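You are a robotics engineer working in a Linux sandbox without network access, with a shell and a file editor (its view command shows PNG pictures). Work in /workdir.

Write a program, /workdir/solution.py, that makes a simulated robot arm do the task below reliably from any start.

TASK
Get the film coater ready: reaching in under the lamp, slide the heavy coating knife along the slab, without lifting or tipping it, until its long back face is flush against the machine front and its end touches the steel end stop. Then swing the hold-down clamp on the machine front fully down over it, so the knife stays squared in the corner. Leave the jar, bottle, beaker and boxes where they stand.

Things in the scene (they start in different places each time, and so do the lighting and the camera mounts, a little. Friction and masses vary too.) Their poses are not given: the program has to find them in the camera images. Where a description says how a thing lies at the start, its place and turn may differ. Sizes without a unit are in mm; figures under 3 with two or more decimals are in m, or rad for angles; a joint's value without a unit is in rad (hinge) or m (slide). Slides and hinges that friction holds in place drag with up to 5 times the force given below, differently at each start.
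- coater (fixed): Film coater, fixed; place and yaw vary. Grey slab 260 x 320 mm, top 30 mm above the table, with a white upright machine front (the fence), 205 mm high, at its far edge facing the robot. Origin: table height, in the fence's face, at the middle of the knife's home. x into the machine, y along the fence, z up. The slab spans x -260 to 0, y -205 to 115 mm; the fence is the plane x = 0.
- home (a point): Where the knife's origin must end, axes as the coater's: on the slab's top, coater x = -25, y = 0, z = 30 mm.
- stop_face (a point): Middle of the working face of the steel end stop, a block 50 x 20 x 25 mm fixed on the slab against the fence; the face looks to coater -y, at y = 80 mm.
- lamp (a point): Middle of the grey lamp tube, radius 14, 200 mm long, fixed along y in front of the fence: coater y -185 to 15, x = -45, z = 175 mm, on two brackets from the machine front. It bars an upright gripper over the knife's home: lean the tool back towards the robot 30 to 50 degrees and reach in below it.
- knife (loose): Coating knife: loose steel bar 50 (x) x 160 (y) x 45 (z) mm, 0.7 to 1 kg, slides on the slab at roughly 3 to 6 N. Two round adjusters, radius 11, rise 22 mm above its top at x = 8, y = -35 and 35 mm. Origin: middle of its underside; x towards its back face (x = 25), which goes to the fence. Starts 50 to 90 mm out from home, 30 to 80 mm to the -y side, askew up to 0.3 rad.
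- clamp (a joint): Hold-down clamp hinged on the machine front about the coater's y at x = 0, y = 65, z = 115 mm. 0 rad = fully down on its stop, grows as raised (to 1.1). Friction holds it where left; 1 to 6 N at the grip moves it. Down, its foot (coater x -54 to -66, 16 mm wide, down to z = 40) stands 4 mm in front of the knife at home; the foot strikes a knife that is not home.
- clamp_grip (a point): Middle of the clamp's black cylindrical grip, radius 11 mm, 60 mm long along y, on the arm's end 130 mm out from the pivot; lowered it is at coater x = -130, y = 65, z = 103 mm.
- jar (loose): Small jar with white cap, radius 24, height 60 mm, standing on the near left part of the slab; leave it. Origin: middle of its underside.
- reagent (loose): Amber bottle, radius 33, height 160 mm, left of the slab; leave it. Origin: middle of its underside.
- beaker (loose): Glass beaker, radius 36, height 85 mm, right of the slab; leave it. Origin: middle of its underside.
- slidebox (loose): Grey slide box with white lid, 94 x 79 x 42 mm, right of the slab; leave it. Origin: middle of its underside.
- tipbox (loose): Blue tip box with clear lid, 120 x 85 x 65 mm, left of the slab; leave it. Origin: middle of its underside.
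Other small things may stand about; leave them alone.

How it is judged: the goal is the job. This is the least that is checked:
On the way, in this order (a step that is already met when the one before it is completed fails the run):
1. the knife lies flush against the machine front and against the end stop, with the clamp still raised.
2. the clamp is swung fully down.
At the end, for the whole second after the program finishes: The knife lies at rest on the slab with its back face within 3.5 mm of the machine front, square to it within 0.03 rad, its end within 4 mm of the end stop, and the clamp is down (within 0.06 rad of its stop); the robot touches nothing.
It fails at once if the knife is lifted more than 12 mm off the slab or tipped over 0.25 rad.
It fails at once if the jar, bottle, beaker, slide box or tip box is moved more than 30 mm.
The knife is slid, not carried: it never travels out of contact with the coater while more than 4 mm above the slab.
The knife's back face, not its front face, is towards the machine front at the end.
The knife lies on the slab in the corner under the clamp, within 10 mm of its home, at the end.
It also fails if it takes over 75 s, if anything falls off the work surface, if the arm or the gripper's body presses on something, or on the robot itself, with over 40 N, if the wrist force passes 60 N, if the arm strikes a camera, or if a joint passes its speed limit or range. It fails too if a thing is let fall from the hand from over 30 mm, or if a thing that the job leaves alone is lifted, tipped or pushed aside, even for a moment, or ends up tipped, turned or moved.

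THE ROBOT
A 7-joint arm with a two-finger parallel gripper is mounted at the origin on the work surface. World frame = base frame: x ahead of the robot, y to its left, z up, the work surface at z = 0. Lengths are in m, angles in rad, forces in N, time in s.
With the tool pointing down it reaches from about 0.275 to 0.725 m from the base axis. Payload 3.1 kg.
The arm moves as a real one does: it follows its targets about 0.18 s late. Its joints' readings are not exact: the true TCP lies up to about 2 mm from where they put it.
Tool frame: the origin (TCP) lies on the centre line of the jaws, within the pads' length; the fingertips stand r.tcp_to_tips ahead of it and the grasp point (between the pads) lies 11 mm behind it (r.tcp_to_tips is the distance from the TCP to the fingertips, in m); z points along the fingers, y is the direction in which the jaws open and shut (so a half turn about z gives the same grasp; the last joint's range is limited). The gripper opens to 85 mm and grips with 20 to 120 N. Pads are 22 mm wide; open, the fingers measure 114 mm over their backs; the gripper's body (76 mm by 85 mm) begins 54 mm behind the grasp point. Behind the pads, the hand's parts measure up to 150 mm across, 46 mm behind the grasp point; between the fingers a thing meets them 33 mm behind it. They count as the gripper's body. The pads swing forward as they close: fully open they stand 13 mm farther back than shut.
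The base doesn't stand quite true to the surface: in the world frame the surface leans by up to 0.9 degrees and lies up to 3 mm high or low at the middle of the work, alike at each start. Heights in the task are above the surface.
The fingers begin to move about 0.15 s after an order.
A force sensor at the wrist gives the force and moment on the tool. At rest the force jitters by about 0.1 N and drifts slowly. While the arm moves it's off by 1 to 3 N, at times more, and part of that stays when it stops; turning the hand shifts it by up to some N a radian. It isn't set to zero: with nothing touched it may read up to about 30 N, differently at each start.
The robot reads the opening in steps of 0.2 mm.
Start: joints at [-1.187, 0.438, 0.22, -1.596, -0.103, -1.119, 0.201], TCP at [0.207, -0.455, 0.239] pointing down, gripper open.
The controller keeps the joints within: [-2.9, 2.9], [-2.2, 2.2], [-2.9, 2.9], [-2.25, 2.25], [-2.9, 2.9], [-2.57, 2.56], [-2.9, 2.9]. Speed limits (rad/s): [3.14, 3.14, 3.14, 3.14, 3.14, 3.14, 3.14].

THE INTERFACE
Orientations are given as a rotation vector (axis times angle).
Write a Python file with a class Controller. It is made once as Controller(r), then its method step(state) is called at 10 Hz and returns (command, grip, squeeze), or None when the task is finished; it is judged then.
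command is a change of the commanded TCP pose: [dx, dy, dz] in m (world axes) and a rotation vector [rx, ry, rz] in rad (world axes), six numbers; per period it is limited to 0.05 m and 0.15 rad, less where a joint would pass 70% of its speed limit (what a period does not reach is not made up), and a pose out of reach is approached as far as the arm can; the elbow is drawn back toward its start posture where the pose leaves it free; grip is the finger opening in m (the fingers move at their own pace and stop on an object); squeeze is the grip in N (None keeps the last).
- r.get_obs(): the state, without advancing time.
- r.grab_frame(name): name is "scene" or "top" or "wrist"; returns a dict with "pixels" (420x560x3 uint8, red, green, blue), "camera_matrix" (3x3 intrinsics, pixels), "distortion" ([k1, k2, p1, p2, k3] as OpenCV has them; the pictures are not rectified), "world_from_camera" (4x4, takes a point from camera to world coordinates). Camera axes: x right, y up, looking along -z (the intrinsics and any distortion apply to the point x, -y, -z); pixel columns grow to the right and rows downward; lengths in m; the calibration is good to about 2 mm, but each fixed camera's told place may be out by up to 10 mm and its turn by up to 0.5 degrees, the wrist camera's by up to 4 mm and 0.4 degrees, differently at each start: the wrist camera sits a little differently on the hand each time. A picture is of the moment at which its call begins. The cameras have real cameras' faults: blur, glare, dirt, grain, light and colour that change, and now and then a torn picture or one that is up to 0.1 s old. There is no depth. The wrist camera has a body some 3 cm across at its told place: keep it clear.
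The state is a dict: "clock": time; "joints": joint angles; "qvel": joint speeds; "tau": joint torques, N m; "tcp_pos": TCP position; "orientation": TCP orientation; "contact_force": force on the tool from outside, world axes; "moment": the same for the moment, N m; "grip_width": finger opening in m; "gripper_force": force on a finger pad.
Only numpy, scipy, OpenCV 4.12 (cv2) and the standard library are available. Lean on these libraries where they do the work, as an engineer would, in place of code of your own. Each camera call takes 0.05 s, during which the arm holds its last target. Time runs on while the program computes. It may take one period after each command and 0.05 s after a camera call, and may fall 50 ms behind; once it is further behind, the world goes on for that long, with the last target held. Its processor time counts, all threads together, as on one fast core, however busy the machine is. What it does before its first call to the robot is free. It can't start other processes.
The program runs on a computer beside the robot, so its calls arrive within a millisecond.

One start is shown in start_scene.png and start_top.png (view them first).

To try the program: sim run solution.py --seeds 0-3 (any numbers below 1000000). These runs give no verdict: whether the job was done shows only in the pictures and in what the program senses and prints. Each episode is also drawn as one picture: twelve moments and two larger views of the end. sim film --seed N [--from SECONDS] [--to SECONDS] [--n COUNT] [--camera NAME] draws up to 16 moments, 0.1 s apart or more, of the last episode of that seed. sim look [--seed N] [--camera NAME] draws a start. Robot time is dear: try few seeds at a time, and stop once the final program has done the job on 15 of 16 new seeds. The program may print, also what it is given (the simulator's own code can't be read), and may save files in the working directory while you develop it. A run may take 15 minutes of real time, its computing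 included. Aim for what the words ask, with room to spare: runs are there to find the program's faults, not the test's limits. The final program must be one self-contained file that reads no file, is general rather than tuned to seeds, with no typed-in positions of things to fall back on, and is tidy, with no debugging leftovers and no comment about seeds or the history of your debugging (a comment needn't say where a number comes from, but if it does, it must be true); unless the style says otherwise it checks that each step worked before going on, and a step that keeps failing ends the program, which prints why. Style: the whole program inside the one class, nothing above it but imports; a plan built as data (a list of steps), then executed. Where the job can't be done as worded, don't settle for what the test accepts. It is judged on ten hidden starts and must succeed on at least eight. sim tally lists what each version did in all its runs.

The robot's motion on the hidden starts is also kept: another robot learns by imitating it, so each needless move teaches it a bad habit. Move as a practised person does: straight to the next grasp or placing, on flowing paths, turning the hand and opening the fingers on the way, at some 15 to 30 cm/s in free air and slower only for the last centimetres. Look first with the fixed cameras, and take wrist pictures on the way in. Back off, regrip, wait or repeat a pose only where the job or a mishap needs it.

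View /workdir/start_scene.png

View /workdir/start_top.png

```bash
cd /workdir; ls -la; sim --help; sim run --help; sim look --help; sim film --help; nproc; python3 -c "import cv2,scipy,numpy;print(cv2.__version__,scipy.__version__,numpy.__version__)"
```

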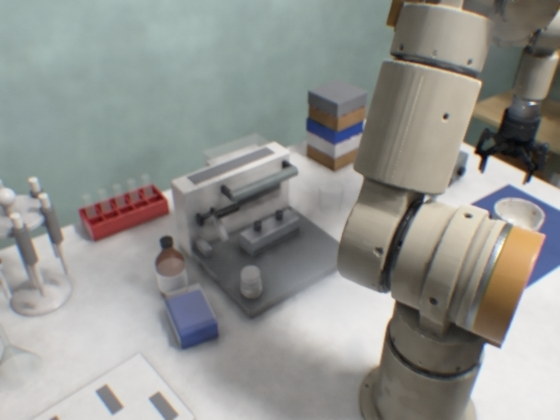

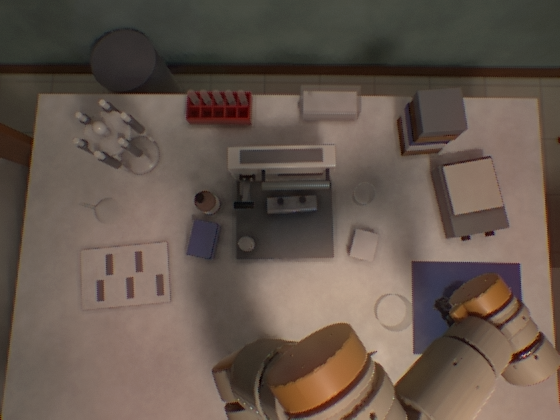

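```text
total 560
drwxr-xr-x  3 agent agent   4096 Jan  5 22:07 .
drwxr-xr-x 23 root  root    4096 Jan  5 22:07 ..
drwxr-xr-x  2 agent agent   4096 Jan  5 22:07 pics
-rw-r--r--  1 agent agent 269005 Jan  1  1970 start_scene.png
-rw-r--r--  1 agent agent 289663 Jan  1  1970 start_top.png
usage: sim [-h] {run,look,film,tally} ...

positional arguments:
  {run,look,film,tally}

options:
  -h, --help            show this help message and exit
usage: sim run [-h] [--seeds SEEDS] [--film] program

positional arguments:
  program

options:
  -h, --help     show this help message and exit
  --seeds SEEDS
  --film
usage: sim look [-h] [--seed SEED] [--camera CAMERA]

options:
  -h, --help       show this help message and exit
  --seed SEED
  --camera CAMERA
usage: sim film [-h] [--seed SEED] [--from START] [--to STOP] [--n N]
                [--camera CAMERA]

options:
  -h, --help       show this help message and exit
  --seed SEED
  --from START
  --to STOP
  --n N
  --camera CAMERA
4
4.12.0 1.16.1 2.3.5
```

```bash
cd /workdir; ls pics; for s in 0 1 2 3 4 5; do sim look --seed $s --camera top; sim look --seed $s --camera scene; done; sim look --seed 0 --camera wrist; sim look --seed 0; ls pics; sim tally
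```

```text
picture: /workdir/pics/look_1.png
picture: /workdir/pics/look_2.png
picture: /workdir/pics/look_3.png
picture: /workdir/pics/look_4.png
picture: /workdir/pics/look_5.png
picture: /workdir/pics/look_6.png
picture: /workdir/pics/look_7.png
picture: /workdir/pics/look_8.png
picture: /workdir/pics/look_9.png
picture: /workdir/pics/look_10.png
picture: /workdir/pics/look_11.png
picture: /workdir/pics/look_12.png
picture: /workdir/pics/look_13.png
picture: /workdir/pics/look_14.png
look_1.png
look_10.png
look_11.png
look_12.png
look_13.png
look_14.png
look_2.png
look_3.png
look_4.png
look_5.png
look_6.png
look_7.png
look_8.png
look_9.png
no runs yet
```

```bash
cd /workdir; mkdir -p dev; python3 -c "
import cv2,numpy as np
I=[cv2.imread(f'pics/look_{i}.png') for i in range(1,15)]
print([i.shape for i in I])
t=[cv2.resize(i[110:300,170:400],None,fx=2.6,fy=2.6,interpolation=cv2.INTER_CUBIC) for i in I[0:12:2]]
cv2.imwrite('dev/tops.png',np.vstack([np.hstack(t[:3]),np.hstack(t[3:])]))
t=[cv2.resize(i[110:350,130:400],None,fx=2.3,fy=2.3,interpolation=cv2.INTER_CUBIC) for i in I[1:12:2]]
cv2.imwrite('dev/scenes.png',np.vstack([np.hstack(t[:3]),np.hstack(t[3:])]))
"
```

View /workdir/dev/tops.png

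View /workdir/dev/scenes.png

View /workdir/pics/look_13.png

```text
[(420, 560, 3), (420, 560, 3), (420, 560, 3), (420, 560, 3), (420, 560, 3), (420, 560, 3), (420, 560, 3), (420, 560, 3), (420, 560, 3), (420, 560, 3), (420, 560, 3), (420, 560, 3), (420, 560, 3), (420, 560, 3)]
```

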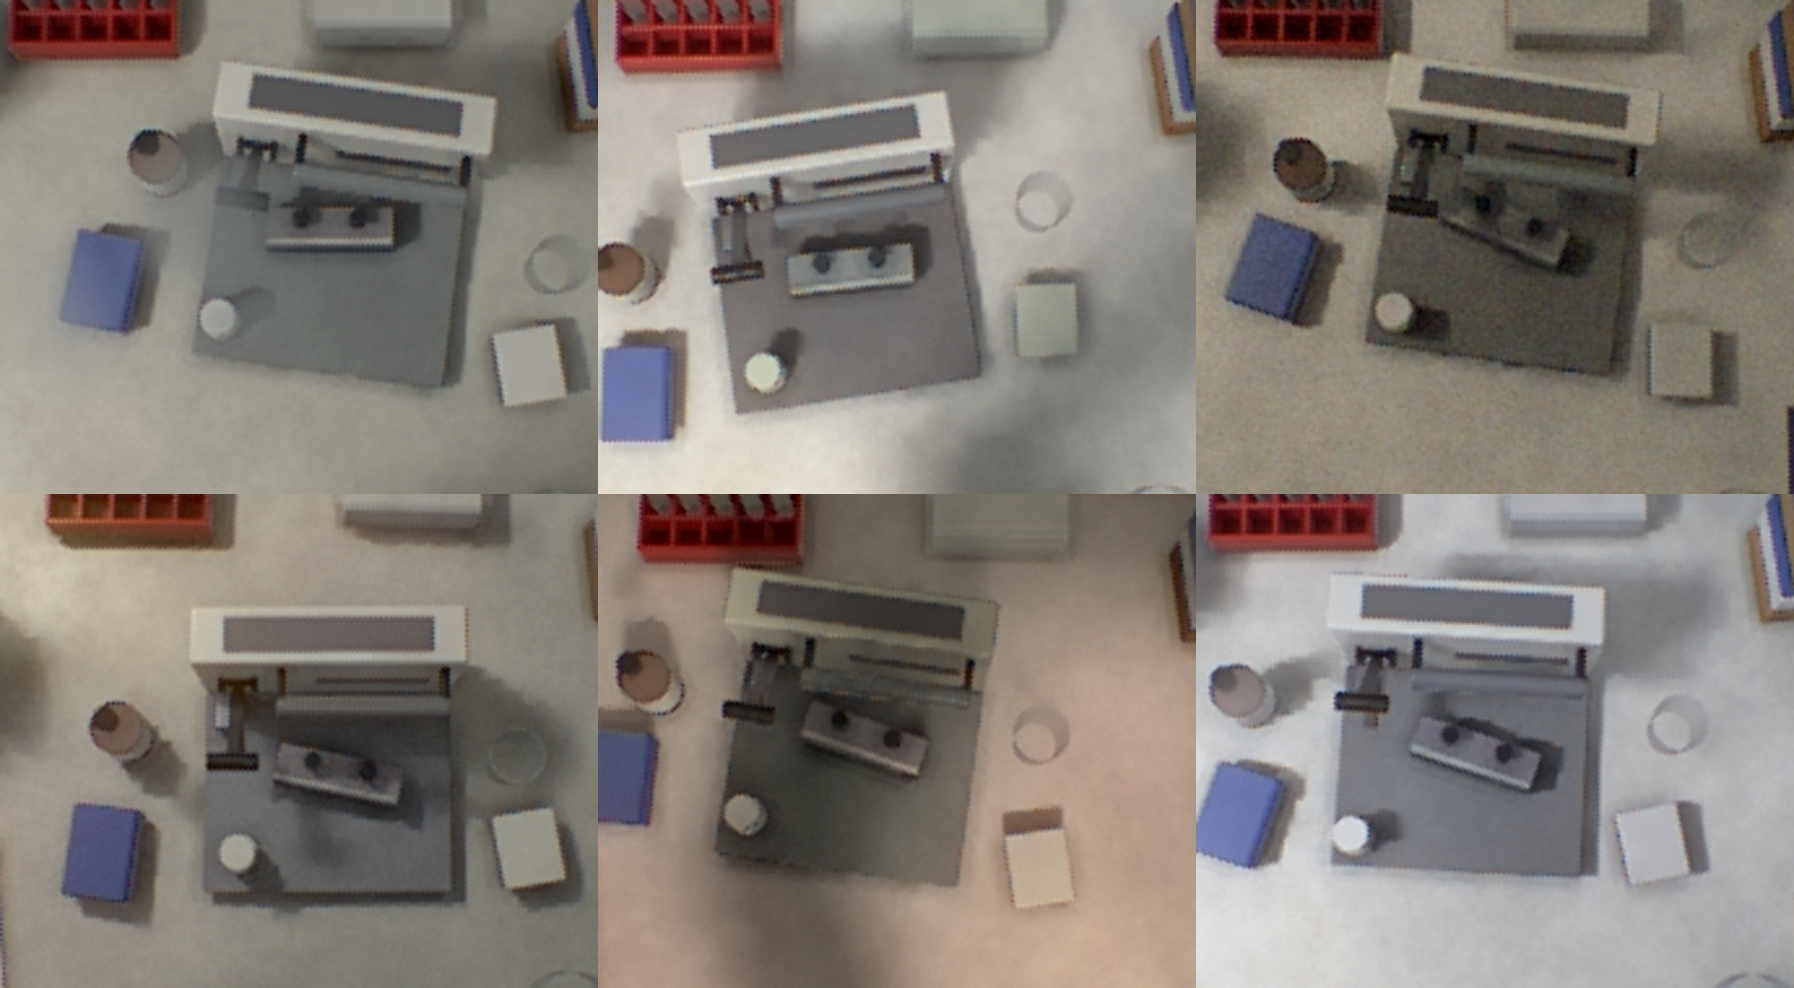

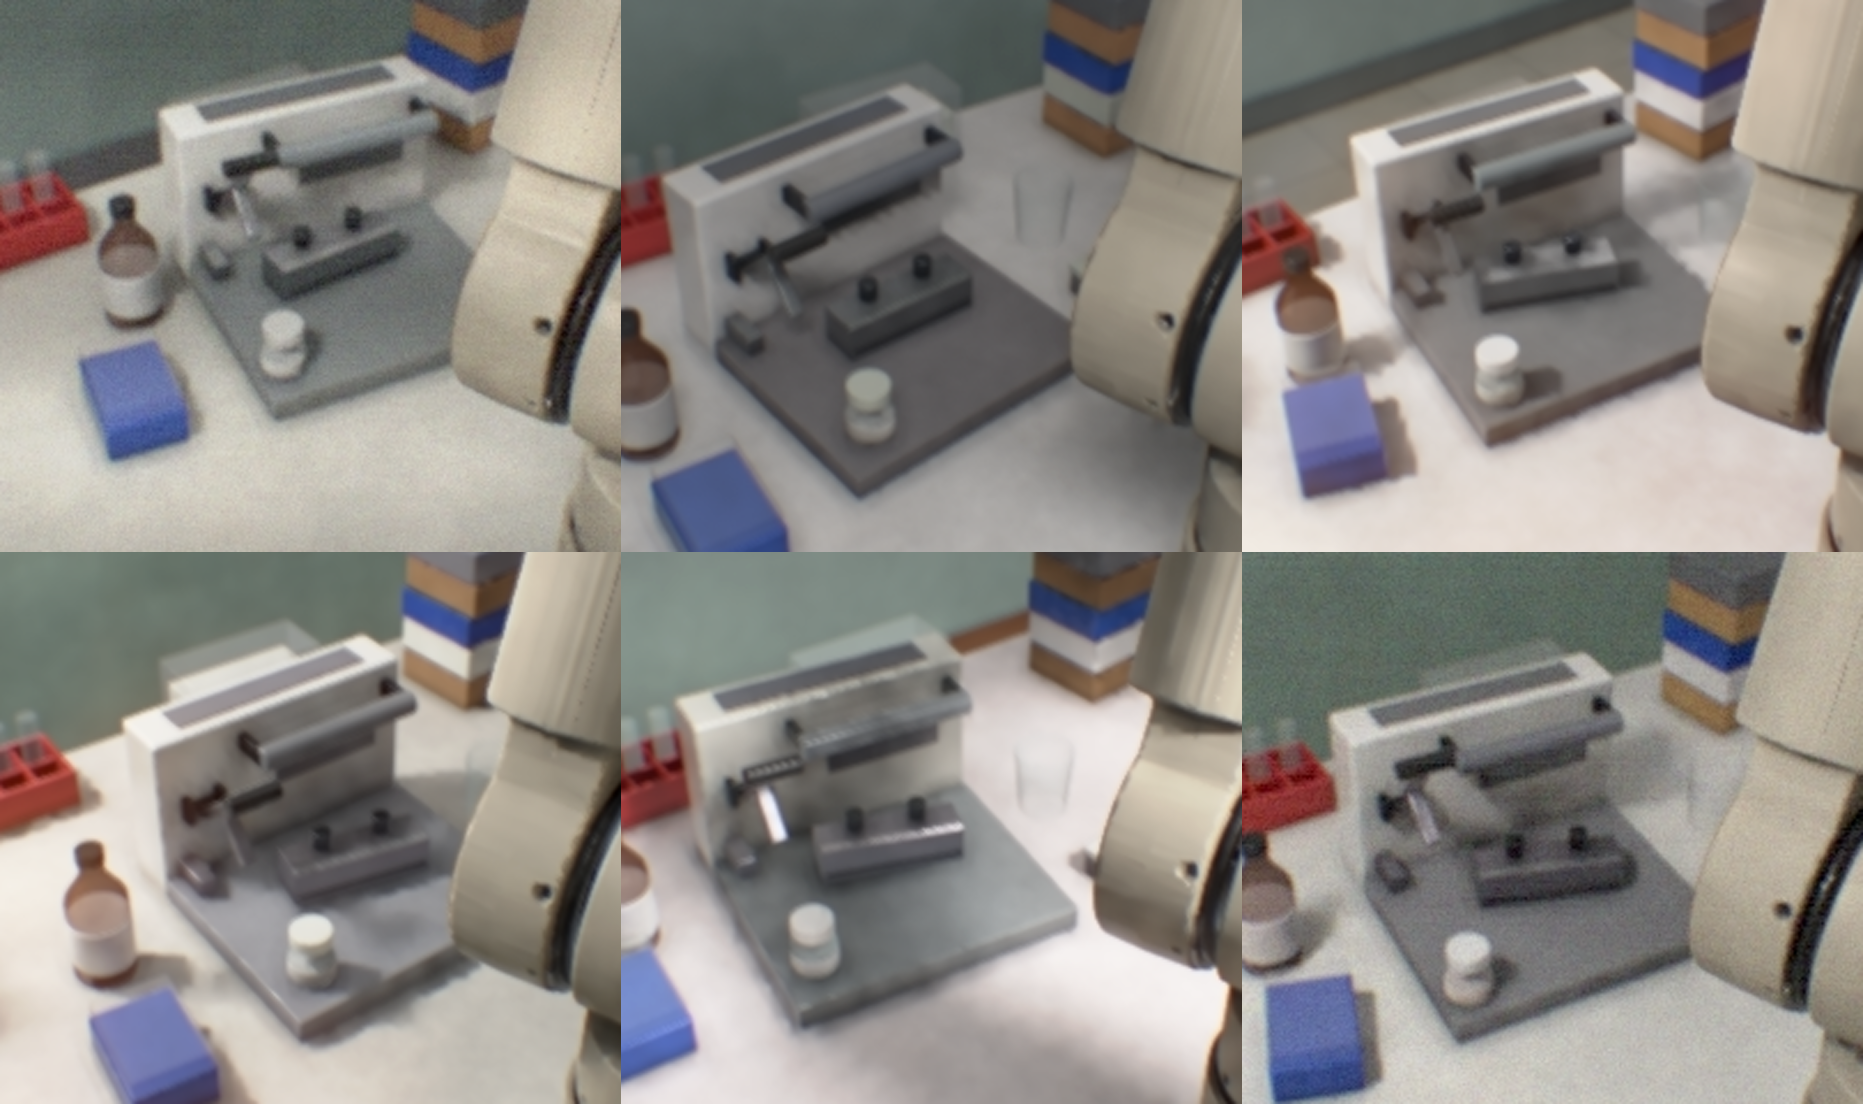

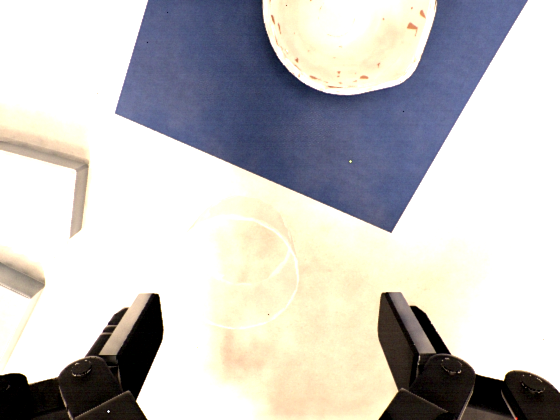

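```bash
cd /workdir; cat > dev/probe0.py <<'E'
import numpy as np, pickle, time, os
from scipy.spatial.transform import Rotation as Rot
class Controller:
    def __init__(s,r):
        s.r=r
    def step(s,st):
        np.set_printoptions(precision=4,suppress=True)
        d={n:s.r.grab_frame(n) for n in('top','scene','wrist')}
        d['st']=st
        print(st, s.r.tcp_to_tips, [a for a in dir(s.r) if a[0]!='_'])
        for n in('top','scene','wrist'):
            print(n,{k:v for k,v in d[n].items() if k!='pixels'})
        T=np.eye(4);T[:3,:3]=Rot.from_rotvec(st['orientation']).as_matrix();T[:3,3]=st['tcp_pos']
        print(T);print(np.linalg.inv(T)@d['wrist']['world_from_camera'])
        print(os.getcwd())
        pickle.dump(d,open('p0.pkl','wb'))
        return None
E
time sim run dev/probe0.py --seeds 0; ls . dev pics
```

```text
seed 0: ran (1.45 s)
  peaks (forces smoothed over 0.04 s; joint_speed as a share of its limit): {'wrist_N': 0.23, 'joint_speed': 0.0}
  printed:
    {'clock': 0.0, 'joints': array([-1.1866,  0.438 ,  0.2206, -1.6017, -0.1017, -1.1194,  0.2013]), 'qvel': array([-0.0062, -0.0021, -0.0052, -0.0005,  0.001 ,  0.0051,  0.0007]), 'tau': array([ -0.0959, -88.3675,  -3.486 ,  20.9071,  -1.8472,  -0.0292,
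             0.0385]), 'tcp_pos': array([ 0.2067, -0.452 ,  0.2374]), 'orientation': array([-2.64  ,  1.696 ,  0.0077]), 'contact_force': array([  3.7964,   7.3359, -12.2902]), 'moment': array([ 0.227 , -0.0133,  0.0592]), 'gripper_force': 0.0, 'grip_width': 0.08536200000000001} 0.008 ['Unreachable', 'get_obs', 'grab_frame', 'tcp_to_tips']
    top {'camera_matrix': array([[377.475 ,   0.    , 287.9408],
           [  0.    , 377.0667, 210.025 ],
           [  0.    ,   0.    ,   1.    ]]), 'distortion': array([-0.0546,  0.0641,  0.0003, -0.    , -0.0207]), 'world_from_camera': array([[-0.0102,  0.9881, -0.1534,  0.3655],
           [-0.9999, -0.0093,  0.0066, -0.0518],
           [ 0.0051,  0.1535,  0.9881,  1.2758],
           [ 0.    ,  0.    ,  0.    ,  1.    ]])}
    scene {'camera_matrix': array([[532.525 ,   0.    , 272.5875],
           [  0.    , 532.525 , 212.5625],
           [  0.    ,   0.    ,   1.    ]]), 'distortion': array([0.0161, 0.    , 0.    , 0.    , 0.    ]), 'world_from_camera': array([[-0.5568,  0.4893, -0.6712, -0.3672],
           [-0.8307, -0.3269,  0.4507,  0.5457],
           [ 0.0011,  0.8085,  0.5885,  0.9075],
           [ 0.    ,  0.    ,  0.    ,  1.    ]])}
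    wrist {'camera_matrix': array([[381.7333,   0.    , 279.5   ],
           [  0.    , 383.3783, 209.5   ],
           [  0.    ,   0.    ,   1.    ]]), 'distortion': array([-0.0518,  0.055 ,  0.    ,  0.    ,  0.    ]), 'world_from_camera': array([[-0.9094,  0.3921,  0.1386,  0.2365],
           [-0.4159, -0.8568, -0.3047, -0.5327],
           [-0.0007, -0.3348,  0.9423,  0.3714],
           [ 0.    ,  0.    ,  0.    ,  1.    ]])}
    [[ 0.4157 -0.9095 -0.0021  0.2067]
     [-0.9095 -0.4157  0.0058 -0.452 ]
     [-0.0061 -0.0005 -1.      0.2374]
     [ 0.      0.      0.      1.    ]]
    [[ 0.0002  0.9443  0.329   0.0849]
     [ 1.     -0.0002  0.0001  0.0064]
     [ 0.0002  0.329  -0.9443 -0.1346]
     [ 0.      0.      0.      1.    ]]
    /workdir
1 run
.:
dev
p0.pkl
pics
start_scene.png
start_top.png

dev:
probe0.py
scenes.png
tops.png

pics:
look_1.png
look_10.png
look_11.png
look_12.png
look_13.png
look_14.png
look_2.png
look_3.png
look_4.png
look_5.png
look_6.png
look_7.png
look_8.png
look_9.png

real	0m5.626s
user	0m0.040s
sys	0m0.008s
```

```bash
cd /workdir; mv p0.pkl dev/; cat > dev/u.py <<'E'
import numpy as np, cv2, pickle
np.set_printoptions(precision=4,suppress=True,linewidth=160)
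def proj(f,P):
    T=f['world_from_camera'];c=(np.asarray(P,float).reshape(-1,3)-T[:3,3])@T[:3,:3]*[1,-1,-1]
    return cv2.projectPoints(c,np.zeros(3),np.zeros(3),f['camera_matrix'],f['distortion'])[0][:,0]
def ray(f,uv):
    n=cv2.undistortPoints(np.array(uv,float).reshape(-1,1,2),f['camera_matrix'],f['distortion'])[:,0]
    T=f['world_from_camera'];return T[:3,3],np.c_[n[:,0],-n[:,1],-np.ones(len(n))]@T[:3,:3].T
def back(f,uv,z):
    o,d=ray(f,uv);return o+d*((z-o[2])/d[:,2:])
E
cd dev; python3 -c "
from u import *
f=pickle.load(open('p0.pkl','rb'))['top']
c=lambda p:(np.array(p)%[598,494]+.5)/2.6-.5+[170,110]
for p in ([(194,352),(443,388)],[(735,413),(981,376)],[(1366,341),(1612,372)],[(204,892),(451,892)],[(716,853),(957,885)],[(1335,871),(1582,874)]):
  print(back(f,c(p),.03).ravel())
print(back(f,c([(222,63),(497,98),(491,153),(215,118),(253,75),(464,102),(460,136),(249,108)]),.205))
"
```

```text
[ 0.4433  0.0847  0.03    0.3947 -0.2296  0.03  ]
[ 0.3673  0.156   0.03    0.4107 -0.1541  0.03  ]
[ 0.4575  0.1153  0.03    0.4152 -0.196   0.03  ]
[ 0.3853  0.0718  0.03    0.3821 -0.2394  0.03  ]
[ 0.4352  0.1811  0.03    0.3922 -0.1235  0.03  ]
[ 0.4123  0.1541  0.03    0.4056 -0.1578  0.03  ]
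[[ 0.7617  0.0363  0.205 ]
 [ 0.7176 -0.2767  0.205 ]
 [ 0.653  -0.2672  0.205 ]
 [ 0.6964  0.0439  0.205 ]
 [ 0.7469  0.0009  0.205 ]
 [ 0.713  -0.2388  0.205 ]
 [ 0.673  -0.2328  0.205 ]
 [ 0.7078  0.0054  0.205 ]]
```

```bash
cd /workdir; mkdir -p dev/d; cat > dev/probe1.py <<'E'
import numpy as np, pickle, time, os
from scipy.spatial.transform import Rotation as Rot, Slerp
class Controller:
    def __init__(s,r):
        s.r=r; s.g=None; s.log=[]; s.fr=[]
    def R(s,h,l):
        return Rot.from_euler('z',h)*Rot.from_euler('y',-l)*Rot.from_euler('x',np.pi)
    def go(s,p,R,n):
        p0,R0=s.p.copy(),s.Rc
        for i in range(1,n+1):
            u=i/n;u=u*u*(3-2*u)
            pn=p0+(np.array(p)-p0)*u;Rn=Rot.from_rotvec((R*R0.inv()).as_rotvec()*u)*R0
            c=np.r_[pn-s.p,(Rn*s.Rc.inv()).as_rotvec()];s.p,s.Rc=pn,Rn
            yield c
    def run(s):
        s.p=s.st['tcp_pos'].copy();s.Rc=Rot.from_rotvec(s.st['orientation'])
        s.d={n:s.r.grab_frame(n) for n in('top','scene')}
        s.w=.085
        yield from s.go([.40,-.12,.22],s.R(.2,.87),22)
        yield from s.go([.46,-.11,.14],s.R(.2,.87),8)
        yield from s.go([.46,-.11,.14],s.R(.2,.87),6)
        s.w=.03
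        yield from s.go([.46,.05,.2],s.R(0,.87),12)
        s.w=0
        yield from s.go([.46,.05,.2],s.R(0,.87),8)
    def step(s,st):
        s.st=st
        if s.g is None: s.g=s.run()
        c=next(s.g,None)
        s.log.append((st,s.p.copy(),s.Rc.as_rotvec()))
        if len(s.log)%2==1:
            f=s.r.grab_frame('wrist');f['st']=st;s.fr.append(f)
        if c is None:
            s.d.update(log=s.log,fr=s.fr,scene2=s.r.grab_frame('scene'))
            pickle.dump(s.d,open('dev/d/a%d.pkl'%len([x for x in os.listdir('dev/d') if x[0]=='a'])+str(int(abs(s.log[0][0]['contact_force'][0])*1e4)),'wb'));return None
        return c,s.w,20
E
time sim run dev/probe1.py --seeds 0-3; ls -l --full-time dev/d
```

```text
seed 0: ran (8.5 s)
  peaks (forces smoothed over 0.04 s; joint_speed as a share of its limit): {'wrist_N': 1.53, 'joint_speed': 0.62}
seed 1: ran (8.5 s)
  peaks (forces smoothed over 0.04 s; joint_speed as a share of its limit): {'wrist_N': 1.53, 'joint_speed': 0.62}
seed 2: ran (8.5 s)
  peaks (forces smoothed over 0.04 s; joint_speed as a share of its limit): {'wrist_N': 1.53, 'joint_speed': 0.62}
seed 3: ran (8.5 s)
  peaks (forces smoothed over 0.04 s; joint_speed as a share of its limit): {'wrist_N': 1.53, 'joint_speed': 0.62}
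seed 0 drawn, picture: /workdir/pics/film_5_0.png
seed 1 drawn, picture: /workdir/pics/film_5_1.png
seed 2 drawn, picture: /workdir/pics/film_5_2.png
seed 3 drawn, picture: /workdir/pics/film_5_3.png
4 run
total 88400
-rw-r--r-- 1 agent agent 22628625 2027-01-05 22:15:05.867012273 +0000 a0.pkl37963
-rw-r--r-- 1 agent agent 22628625 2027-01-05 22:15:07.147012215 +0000 a1.pkl34540
-rw-r--r-- 1 agent agent 22628625 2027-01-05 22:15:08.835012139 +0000 a2.pkl2834
-rw-r--r-- 1 agent agent 22628625 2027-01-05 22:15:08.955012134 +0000 a3.pkl11032

real	0m34.566s
user	0m0.029s
sys	0m0.014s
```

```bash
cd /workdir/dev; for f in d/a*; do mv $f ${f%.pkl*}.pkl; done; python3 -c "
from u import *
from scipy.spatial.transform import Rotation as Rot
rows=[]
for k in range(4):
  d=pickle.load(open(f'd/a{k}.pkl','rb'))
  rows.append(np.hstack([d['fr'][i]['pixels'][...,::-1] for i in (8,11,17,27)]))
  f=d['fr'][17];st=f['st'];T=np.eye(4);T[:3,:3]=Rot.from_rotvec(st['orientation']).as_matrix();T[:3,3]=st['tcp_pos']
  print(np.linalg.inv(T)@f['world_from_camera'],f['camera_matrix'],d['top']['world_from_camera'][:3,3])
cv2.imwrite('w.png',np.vstack(rows))
for st,p,R in d['log']: print(round(st['clock'],2),p,(st['tcp_pos']-p)*1000,(Rot.from_rotvec(st['orientation'])*Rot.from_rotvec(R).inv()).as_rotvec().round(3),st['contact_force'].round(1),st['joints'].round(2),round(st['grip_width'],4))
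"
```

View /workdir/dev/w.png

View /workdir/pics/film_5_0.png

```text
[[ 0.0003  0.9443  0.329   0.0849]
 [ 1.     -0.0004  0.0001  0.0063]
 [ 0.0002  0.329  -0.9443 -0.1346]
 [ 0.      0.      0.      1.    ]] [[381.7333   0.     279.5   ]
 [  0.     383.3783 209.5   ]
 [  0.       0.       1.    ]] [ 0.3655 -0.0518  1.2758]
[[ 0.0003  0.9443  0.329   0.0849]
 [ 1.     -0.0004  0.0001  0.0063]
 [ 0.0002  0.329  -0.9443 -0.1346]
 [ 0.      0.      0.      1.    ]] [[381.7333   0.     279.5   ]
 [  0.     383.3783 209.5   ]
 [  0.       0.       1.    ]] [ 0.3704 -0.0411  1.3035]
[[ 0.0003  0.9443  0.329   0.0849]
 [ 1.     -0.0004  0.0001  0.0063]
 [ 0.0002  0.329  -0.9443 -0.1346]
 [ 0.      0.      0.      1.    ]] [[381.7333   0.     279.5   ]
 [  0.     383.3783 209.5   ]
 [  0.       0.       1.    ]] [ 0.3568 -0.0254  1.3055]
[[ 0.0003  0.9443  0.329   0.0849]
 [ 1.     -0.0004  0.0001  0.0063]
 [ 0.0002  0.329  -0.9443 -0.1346]
 [ 0.      0.      0.      1.    ]] [[381.7333   0.     279.5   ]
 [  0.     383.3783 209.5   ]
 [  0.       0.       1.    ]] [ 0.3421 -0.04    1.2942]
0.0 [ 0.2079 -0.45    0.2373] [-1.1616 -1.9957  0.1045] [ 0.003  0.005 -0.008] [ 1.1 -7.  -3.2] [-1.19  0.44  0.22 -1.6  -0.1  -1.12  0.2 ] 0.0854
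0.25 [ 0.2112 -0.4443  0.237 ] [-4.5992 -7.7592  0.5008] [ 0.01   0.02  -0.029] [ 1.  -7.  -3.7] [-1.19  0.44  0.22 -1.6  -0.1  -1.12  0.2 ] 0.0854
0.35 [ 0.2165 -0.4352  0.2365] [ -9.3669 -17.7029   2.2059] [ 0.017  0.04  -0.059] [ 0.7 -7.4 -2.7] [-1.19  0.43  0.22 -1.6  -0.1  -1.12  0.2 ] 0.0851
0.5 [ 0.2236 -0.4231  0.2359] [-13.5406 -25.5951   2.9749] [ 0.025  0.055 -0.087] [ 0.7 -6.8 -2.8] [-1.19  0.42  0.22 -1.63 -0.09 -1.09  0.18] 0.0851
0.6 [ 0.2321 -0.4084  0.2351] [-17.7657 -34.6681   3.3373] [ 0.035  0.076 -0.118] [ 1.  -7.4 -3.2] [-1.18  0.4   0.22 -1.65 -0.08 -1.07  0.15] 0.0851
0.75 [ 0.242  -0.3914  0.2342] [-20.3586 -38.304    4.1065] [ 0.041  0.087 -0.135] [ 1.1 -6.8 -3.9] [-1.17  0.36  0.22 -1.71 -0.05 -1.01  0.1 ] 0.0851
0.85 [ 0.253  -0.3726  0.2332] [-24.9435 -47.457    4.5995] [ 0.051  0.107 -0.165] [ 0.7 -7.9 -3.2] [-1.17  0.34  0.22 -1.76 -0.02 -0.97  0.06] 0.0851
1.0 [ 0.2648 -0.3522  0.2322] [-27.4044 -48.2279   5.0825] [ 0.054  0.111 -0.174] [ 1.  -7.3 -2.3] [-1.16  0.29  0.22 -1.83  0.03 -0.9  -0.03] 0.0851
1.1 [ 0.2773 -0.3308  0.231 ] [-31.5078 -56.7063   5.6441] [ 0.063  0.128 -0.201] [ 0.1 -7.6 -3. ] [-1.15  0.25  0.22 -1.88  0.07 -0.85 -0.1 ] 0.0851
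1.25 [ 0.2902 -0.3086  0.2299] [-31.0333 -54.1882   5.6685] [ 0.063  0.125 -0.196] [ 0.8 -7.  -2.8] [-1.15  0.2   0.23 -1.97  0.15 -0.78 -0.23] 0.0851
1.35 [ 0.3034 -0.286   0.2287] [-33.7046 -61.1539   6.2671] [ 0.07   0.138 -0.217] [ 1.  -7.5 -2.4] [-1.14  0.17  0.23 -2.01  0.22 -0.73 -0.33] 0.0851
1.5 [ 0.3165 -0.2634  0.2275] [-32.2727 -56.4453   5.8976] [ 0.068  0.13  -0.204] [ 0.6 -7.1 -3.1] [-1.14  0.12  0.24 -2.09  0.34 -0.67 -0.51] 0.0851
1.6 [ 0.3294 -0.2412  0.2263] [-34.2541 -61.7022   6.4327] [ 0.072  0.14  -0.218] [ 0.4 -6.1 -3.7] [-1.14  0.1   0.24 -2.12  0.44 -0.63 -0.66] 0.0851
1.75 [ 0.3419 -0.2198  0.2252] [-30.2668 -54.4163   5.7007] [ 0.067  0.127 -0.195] [ 0.5 -6.6 -3.3] [-1.13  0.08  0.24 -2.18  0.59 -0.6  -0.89] 0.0851
1.85 [ 0.3538 -0.1995  0.2242] [-31.768  -57.7676   6.0373] [ 0.068  0.134 -0.203] [ 1.4 -6.7 -1.3] [-1.12  0.08  0.23 -2.2   0.71 -0.59 -1.06] 0.0851
2.0 [ 0.3647 -0.1806  0.2232] [-28.3162 -53.0977   7.5967] [ 0.053  0.114 -0.184] [ 0.7 -6.7 -3.2] [-1.09  0.08  0.18 -2.23  0.87 -0.59 -1.32] 0.0851
2.1 [ 0.3746 -0.1637  0.2223] [-28.3315 -54.4308   8.0012] [ 0.051  0.114 -0.185] [ 0.9 -6.5 -2.9] [-1.05  0.1   0.12 -2.23  0.98 -0.61 -1.5 ] 0.0851
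2.25 [ 0.3832 -0.1489  0.2215] [-23.947  -45.4761   6.5179] [ 0.045  0.095 -0.156] [ 1.4 -6.8 -3.5] [-0.98  0.14  0.03 -2.24  1.13 -0.65 -1.75] 0.0851
2.35 [ 0.3902 -0.1368  0.2209] [-22.1003 -43.164    6.8185] [ 0.041  0.088 -0.145] [ 1.  -6.4 -2.5] [-0.94  0.18 -0.03 -2.24  1.21 -0.68 -1.9 ] 0.0851
2.5 [ 0.3955 -0.1277  0.2204] [-16.6882 -33.508    5.514 ] [ 0.031  0.066 -0.111] [ 1.  -6.5 -3.1] [-0.87  0.23 -0.11 -2.24  1.32 -0.74 -2.09] 0.0851
2.6 [ 0.3988 -0.122   0.2201] [-13.3439 -28.7935   5.7383] [ 0.023  0.052 -0.091] [ 0.6 -6.1 -2.8] [-0.84  0.27 -0.16 -2.24  1.38 -0.77 -2.19] 0.0851
2.75 [ 0.4  -0.12  0.22] [ -7.2552 -18.4381   4.574 ] [ 0.01   0.026 -0.053] [ 0.7 -6.8 -2.6] [-0.8   0.31 -0.21 -2.24  1.44 -0.82 -2.31] 0.0851
2.85 [ 0.4026 -0.1196  0.2166] [ -6.2134 -13.2945   7.9446] [ 0.001  0.011 -0.031] [ 1.2 -6.5 -2.9] [-0.78  0.33 -0.23 -2.24  1.47 -0.85 -2.36] 0.0851
3.0 [ 0.4094 -0.1184  0.2075] [-9.8566 -9.4459 16.617 ] [-0.005 -0.002 -0.012] [ 0.2 -6.7 -2.7] [-0.76  0.35 -0.25 -2.24  1.49 -0.87 -2.4 ] 0.0851
3.1 [ 0.419  -0.1168  0.1947] [-17.0503  -9.151   27.1125] [-0.005 -0.005 -0.007] [ 0.2 -6.7 -2.6] [-0.76  0.37 -0.25 -2.24  1.51 -0.87 -2.43] 0.0851
3.25 [ 0.43  -0.115  0.18 ] [-22.1597  -8.735   32.4284] [-0.001 -0.004 -0.005] [ 0.7 -6.  -3.2] [-0.75  0.41 -0.25 -2.24  1.55 -0.88 -2.47] 0.0851
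3.35 [ 0.441  -0.1132  0.1653] [-27.4356 -10.6363  38.7411] [-0.002 -0.004 -0.008] [-0.5 -7.4 -2.8] [-0.75  0.44 -0.25 -2.24  1.59 -0.88 -2.51] 0.0851
3.5 [ 0.4506 -0.1116  0.1525] [-25.1787  -8.7878  34.9709] [ 0.003 -0.003 -0.006] [ 0.2 -6.4 -3.2] [-0.74  0.51 -0.24 -2.24  1.67 -0.88 -2.59] 0.0851
3.6 [ 0.4574 -0.1104  0.1434] [-23.821   -7.8908  33.2139] [ 0.004 -0.004 -0.006] [ 0.7 -6.9 -3.6] [-0.74  0.55 -0.22 -2.24  1.72 -0.88 -2.64] 0.0851
3.75 [ 0.46 -0.11  0.14] [-15.4859  -4.7177  19.2415] [ 0.009 -0.    -0.007] [ 1.6 -6.3 -3.4] [-0.73  0.61 -0.2  -2.24  1.79 -0.88 -2.71] 0.0851
3.85 [ 0.46 -0.11  0.14] [-9.5308 -4.2535 10.9672] [ 0.007  0.    -0.007] [ 1.2 -6.3 -3.7] [-0.73  0.64 -0.19 -2.23  1.82 -0.88 -2.74] 0.0851
4.0 [ 0.46 -0.11  0.14] [-3.505  -3.5205  3.2393] [ 0.006  0.    -0.006] [ 0.8 -6.4 -3.6] [-0.73  0.67 -0.18 -2.23  1.85 -0.88 -2.77] 0.0851
4.1 [ 0.46 -0.11  0.14] [-1.6472 -3.7259  2.2457] [ 0.004 -0.001 -0.005] [ 0.7 -6.5 -3.4] [-0.72  0.67 -0.18 -2.23  1.86 -0.88 -2.78] 0.0851
4.25 [ 0.46 -0.11  0.14] [-0.4988 -3.9794  2.2077] [ 0.002 -0.003 -0.005] [ 0.8 -6.7 -3.2] [-0.72  0.67 -0.18 -2.22  1.86 -0.88 -2.78] 0.0851
4.35 [ 0.46 -0.11  0.14] [-0.2213 -3.9689  2.091 ] [ 0.002 -0.003 -0.005] [ 0.7 -6.4 -3. ] [-0.72  0.67 -0.18 -2.22  1.86 -0.88 -2.78] 0.0851
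4.5 [ 0.46 -0.11  0.14] [-0.0843 -3.8941  1.8946] [ 0.002 -0.003 -0.004] [ 0.7 -6.4 -2.9] [-0.72  0.67 -0.18 -2.22  1.86 -0.88 -2.78] 0.0851
4.6 [ 0.46   -0.1069  0.1412] [-0.0432 -7.0094  0.6396] [ 0.002 -0.003 -0.   ] [ 0.8 -6.6 -3.2] [-0.72  0.67 -0.18 -2.22  1.86 -0.88 -2.78] 0.0851
4.75 [ 0.46   -0.0981  0.1444] [  0.1594 -15.523   -2.6996] [ 0.003 -0.003  0.01 ] [ 0.4 -7.  -3.2] [-0.72  0.67 -0.18 -2.22  1.86 -0.88 -2.78] 0.0851
4.85 [ 0.46   -0.085   0.1494] [  2.0829 -26.6298  -6.1855] [ 0.002 -0.007  0.027] [ 1.1 -6.6 -3.1] [-0.71  0.68 -0.19 -2.22  1.87 -0.88 -2.78] 0.0795
5.0 [ 0.46   -0.0685  0.1556] [  2.7636 -37.477   -9.2358] [-0.001 -0.008  0.037] [ 0.3 -8.  -3. ] [-0.65  0.68 -0.25 -2.23  1.9  -0.91 -2.77] 0.0585
5.1 [ 0.46   -0.0498  0.1626] [  3.0434 -47.5472 -13.1456] [ 0.004 -0.008  0.046] [ 1.  -7.1 -3.1] [-0.56  0.69 -0.32 -2.23  1.94 -0.95 -2.75] 0.0435
5.25 [ 0.46 -0.03  0.17] [  1.9509 -48.7108 -15.6875] [ 0.007 -0.004  0.049] [ 0.4 -7.4 -3.9] [-0.37  0.74 -0.5  -2.24  2.01 -1.03 -2.68] 0.03
5.35 [ 0.46   -0.0102  0.1774] [  2.074  -55.2299 -19.1657] [ 0.017 -0.003  0.05 ] [ 1.  -7.5 -2.5] [-0.21  0.79 -0.64 -2.24  2.07 -1.11 -2.6 ] 0.03
5.5 [0.46   0.0085 0.1844] [ -0.8945 -53.7185 -22.6451] [0.02  0.008 0.045] [ 0.5 -7.5 -2.8] [ 0.05  0.93 -0.88 -2.24  2.17 -1.24 -2.44] 0.03
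5.6 [0.46   0.025  0.1906] [ -1.1425 -59.2663 -25.7288] [0.024 0.013 0.041] [ 0.7 -6.4 -3.6] [ 0.21  1.04 -1.04 -2.24  2.23 -1.33 -2.29] 0.03
5.75 [0.46   0.0381 0.1956] [  0.1631 -49.2814 -23.4934] [0.008 0.022 0.046] [ 0.7 -6.6 -3.9] [ 0.41  1.16 -1.21 -2.24  2.29 -1.38 -2.09] 0.03
5.85 [0.46   0.0469 0.1988] [  2.3938 -41.296  -19.4424] [0.012 0.017 0.047] [ 1.  -6.1 -3.1] [ 0.52  1.19 -1.26 -2.24  2.31 -1.35 -1.99] 0.03
6.0 [0.46 0.05 0.2 ] [  1.9243 -24.2438 -11.7014] [0.013 0.012 0.034] [ 0.4 -6.4 -2.3] [ 0.65  1.19 -1.31 -2.24  2.33 -1.28 -1.88] 0.03
6.1 [0.46 0.05 0.2 ] [  1.2846 -16.3642  -8.37  ] [0.014 0.011 0.021] [ 0.7 -5.8 -2.8] [ 0.72  1.19 -1.32 -2.24  2.33 -1.23 -1.82] 0.03
6.25 [0.46 0.05 0.2 ] [ 1.5962 -8.331  -4.9183] [0.014 0.009 0.014] [ 0.8 -5.4 -2.7] [ 0.77  1.19 -1.34 -2.23  2.34 -1.19 -1.77] 0.03
6.35 [0.46 0.05 0.2 ] [ 1.6665 -9.4722 -3.7844] [0.012 0.008 0.005] [ 0.6 -6.6 -3.3] [ 0.78  1.19 -1.34 -2.23  2.34 -1.18 -1.76] 0.0241
6.5 [0.46 0.05 0.2 ] [  1.9153 -11.7527  -2.8492] [ 0.011  0.007 -0.003] [ 1.  -6.8 -3.2] [ 0.78  1.19 -1.34 -2.23  2.34 -1.17 -1.75] 0.0017
6.6 [0.46 0.05 0.2 ] [  1.9972 -12.3171  -2.5612] [ 0.01   0.007 -0.005] [ 1.  -6.5 -3.2] [ 0.78  1.19 -1.34 -2.23  2.34 -1.17 -1.75] 0.0
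6.75 [0.46 0.05 0.2 ] [  2.0266 -12.384   -2.3346] [ 0.009  0.007 -0.005] [ 1.  -6.5 -3. ] [ 0.78  1.19 -1.35 -2.23  2.34 -1.17 -1.75] 0.0
6.85 [0.46 0.05 0.2 ] [  2.0296 -12.2997  -2.2536] [ 0.009  0.007 -0.005] [ 0.9 -6.5 -3. ] [ 0.79  1.19 -1.35 -2.23  2.34 -1.17 -1.75] 0.0
7.0 [0.46 0.05 0.2 ] [  2.0277 -12.2063  -2.1935] [ 0.009  0.007 -0.005] [ 0.9 -6.5 -3.1] [ 0.79  1.19 -1.35 -2.23  2.34 -1.17 -1.75] 0.0
7.1 [0.46 0.05 0.2 ] [  2.0304 -12.1863  -2.1702] [ 0.009  0.007 -0.004] [ 1.  -6.5 -3.1] [ 0.79  1.19 -1.35 -2.23  2.34 -1.17 -1.75] 0.0
```

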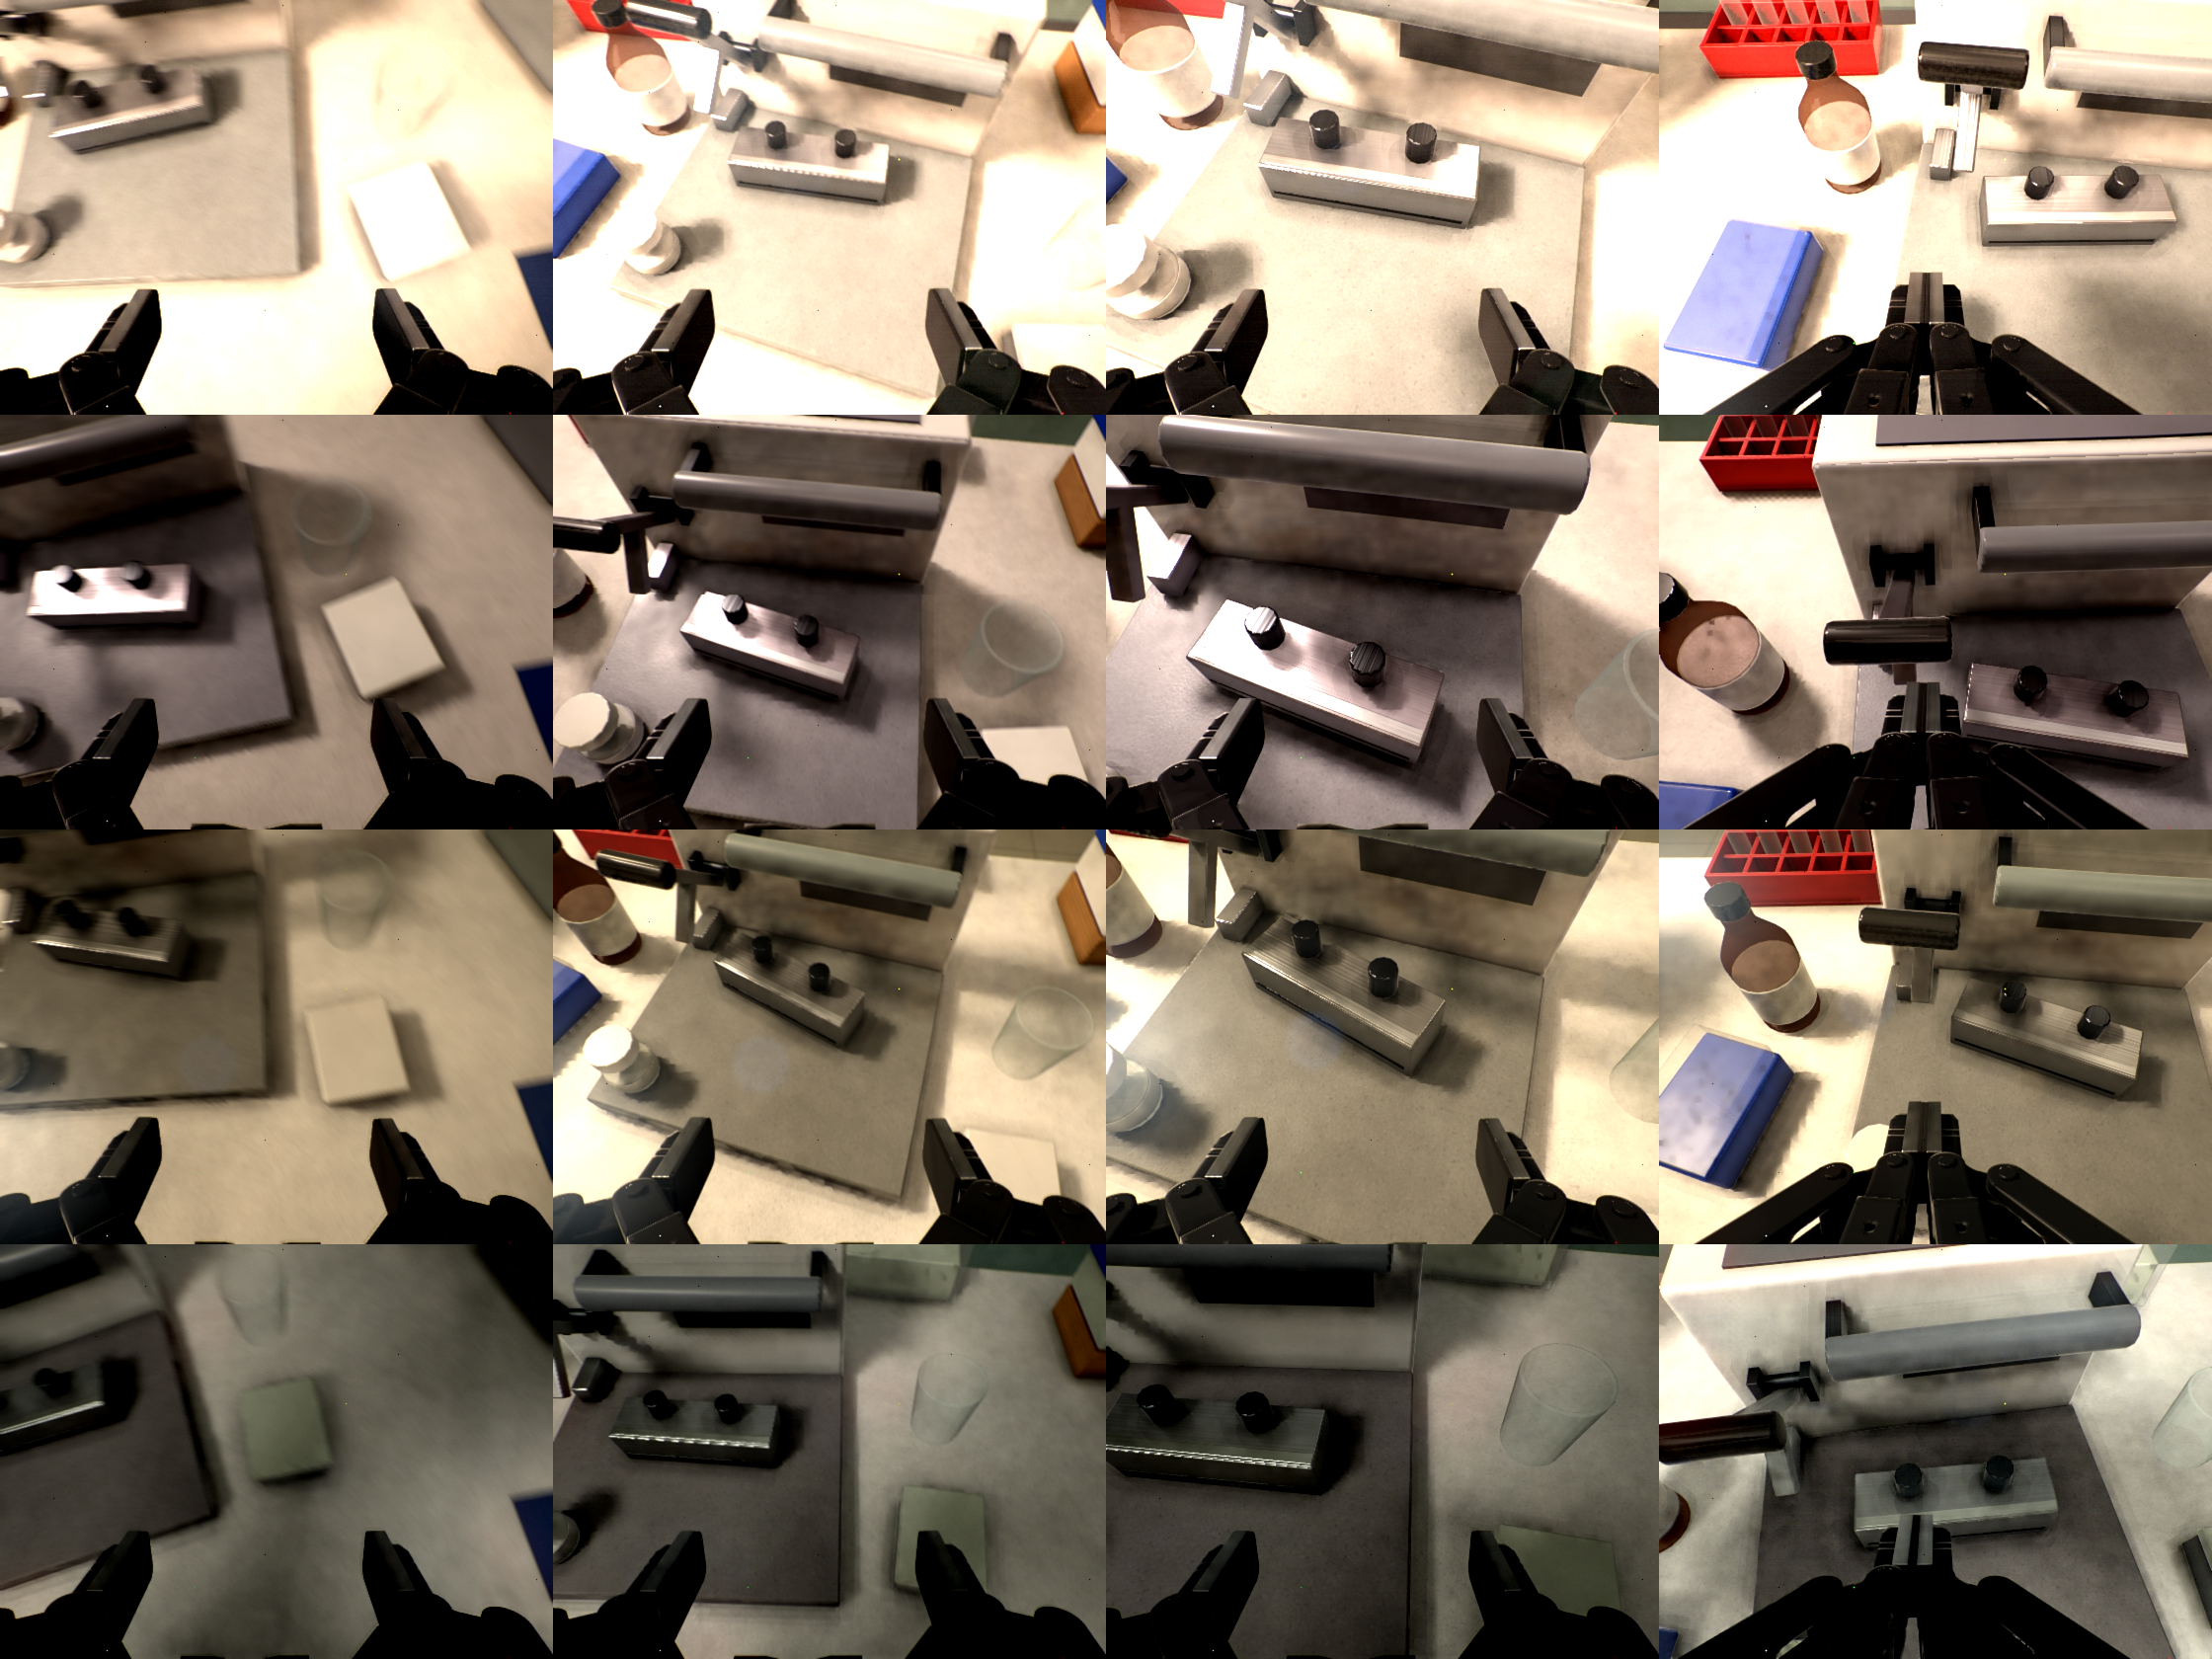

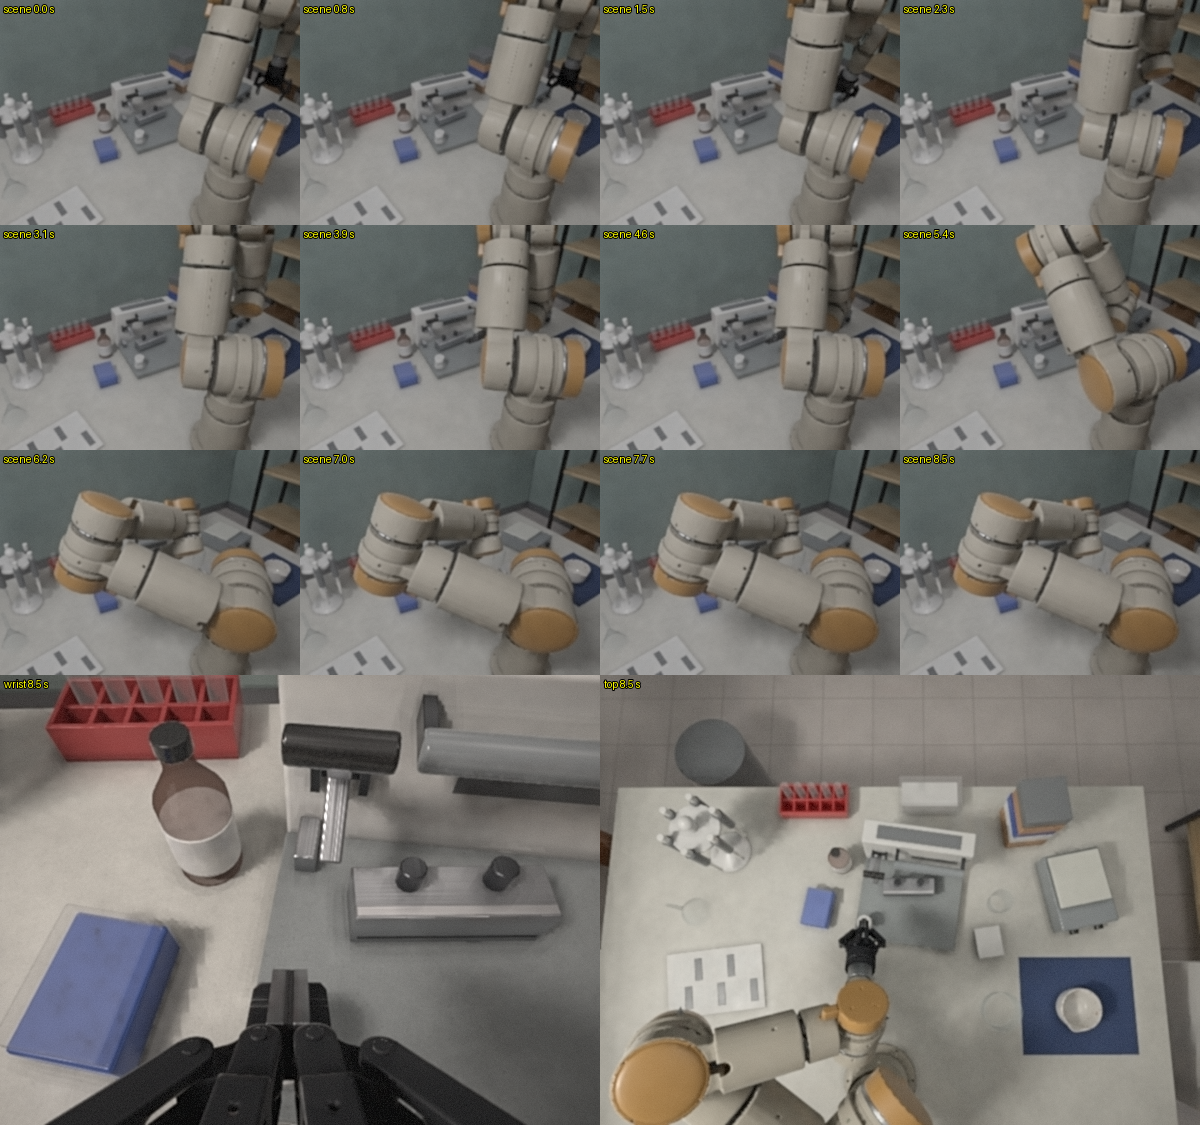

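```bash
cd /workdir/dev; cat > fk.py <<'E'
from u import *
from scipy.spatial.transform import Rotation as Rot
from scipy.optimize import least_squares
import itertools
L=[l[0] for k in range(4) for l in pickle.load(open(f'd/a{k}.pkl','rb'))['log']][:57]
Q=np.array([s['joints'] for s in L]);P=np.array([s['tcp_pos'] for s in L]);R=Rot.from_rotvec([s['orientation'] for s in L])
best=[]
for sg in itertools.product([1,-1],repeat=7):
    M=Rot.identity(len(Q))
    for i in range(7): M=M*Rot.from_euler('zy'[i%2],sg[i]*Q[:,i])
    E=M.inv()*R; best.append(((E*E.mean().inv()).magnitude().max(),sg,E.mean().as_rotvec()))
best.sort(key=lambda b:b[0]);print(best[:3])
sg=best[0][1];M=Rot.identity(len(Q));A=[]
for i in range(7):
    M=M*Rot.from_euler('zy'[i%2],sg[i]*Q[:,i]);A.append(M.as_matrix())
A=np.concatenate(A,2).reshape(-1,21)
x=np.linalg.lstsq(A,P.ravel(),rcond=1e-6)[0];print(x.reshape(7,3),abs(A@x-P.ravel()).max())
E
python3 fk.py
```

```text
[(np.float64(1.2704637238258455e-15), (1, 1, 1, -1, 1, -1, 1), array([ 0.    , -0.    ,  3.1412])), (np.float64(0.7626248400199881), (-1, -1, -1, -1, 1, -1, 1), array([-0.7032,  1.1121, -1.3362])), (np.float64(0.9839611649054927), (1, 1, 1, 1, -1, -1, -1), array([-2.6197,  1.0623,  0.9067]))]
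[[ 0.      0.0597  0.366 ]
 [-0.      0.0597  0.2083]
 [ 0.     -0.0497  0.2083]
 [ 0.     -0.0497  0.1634]
 [-0.     -0.037   0.1634]
 [ 0.     -0.037   0.1762]
 [ 0.     -0.      0.1761]] 8.049116928532385e-16
```

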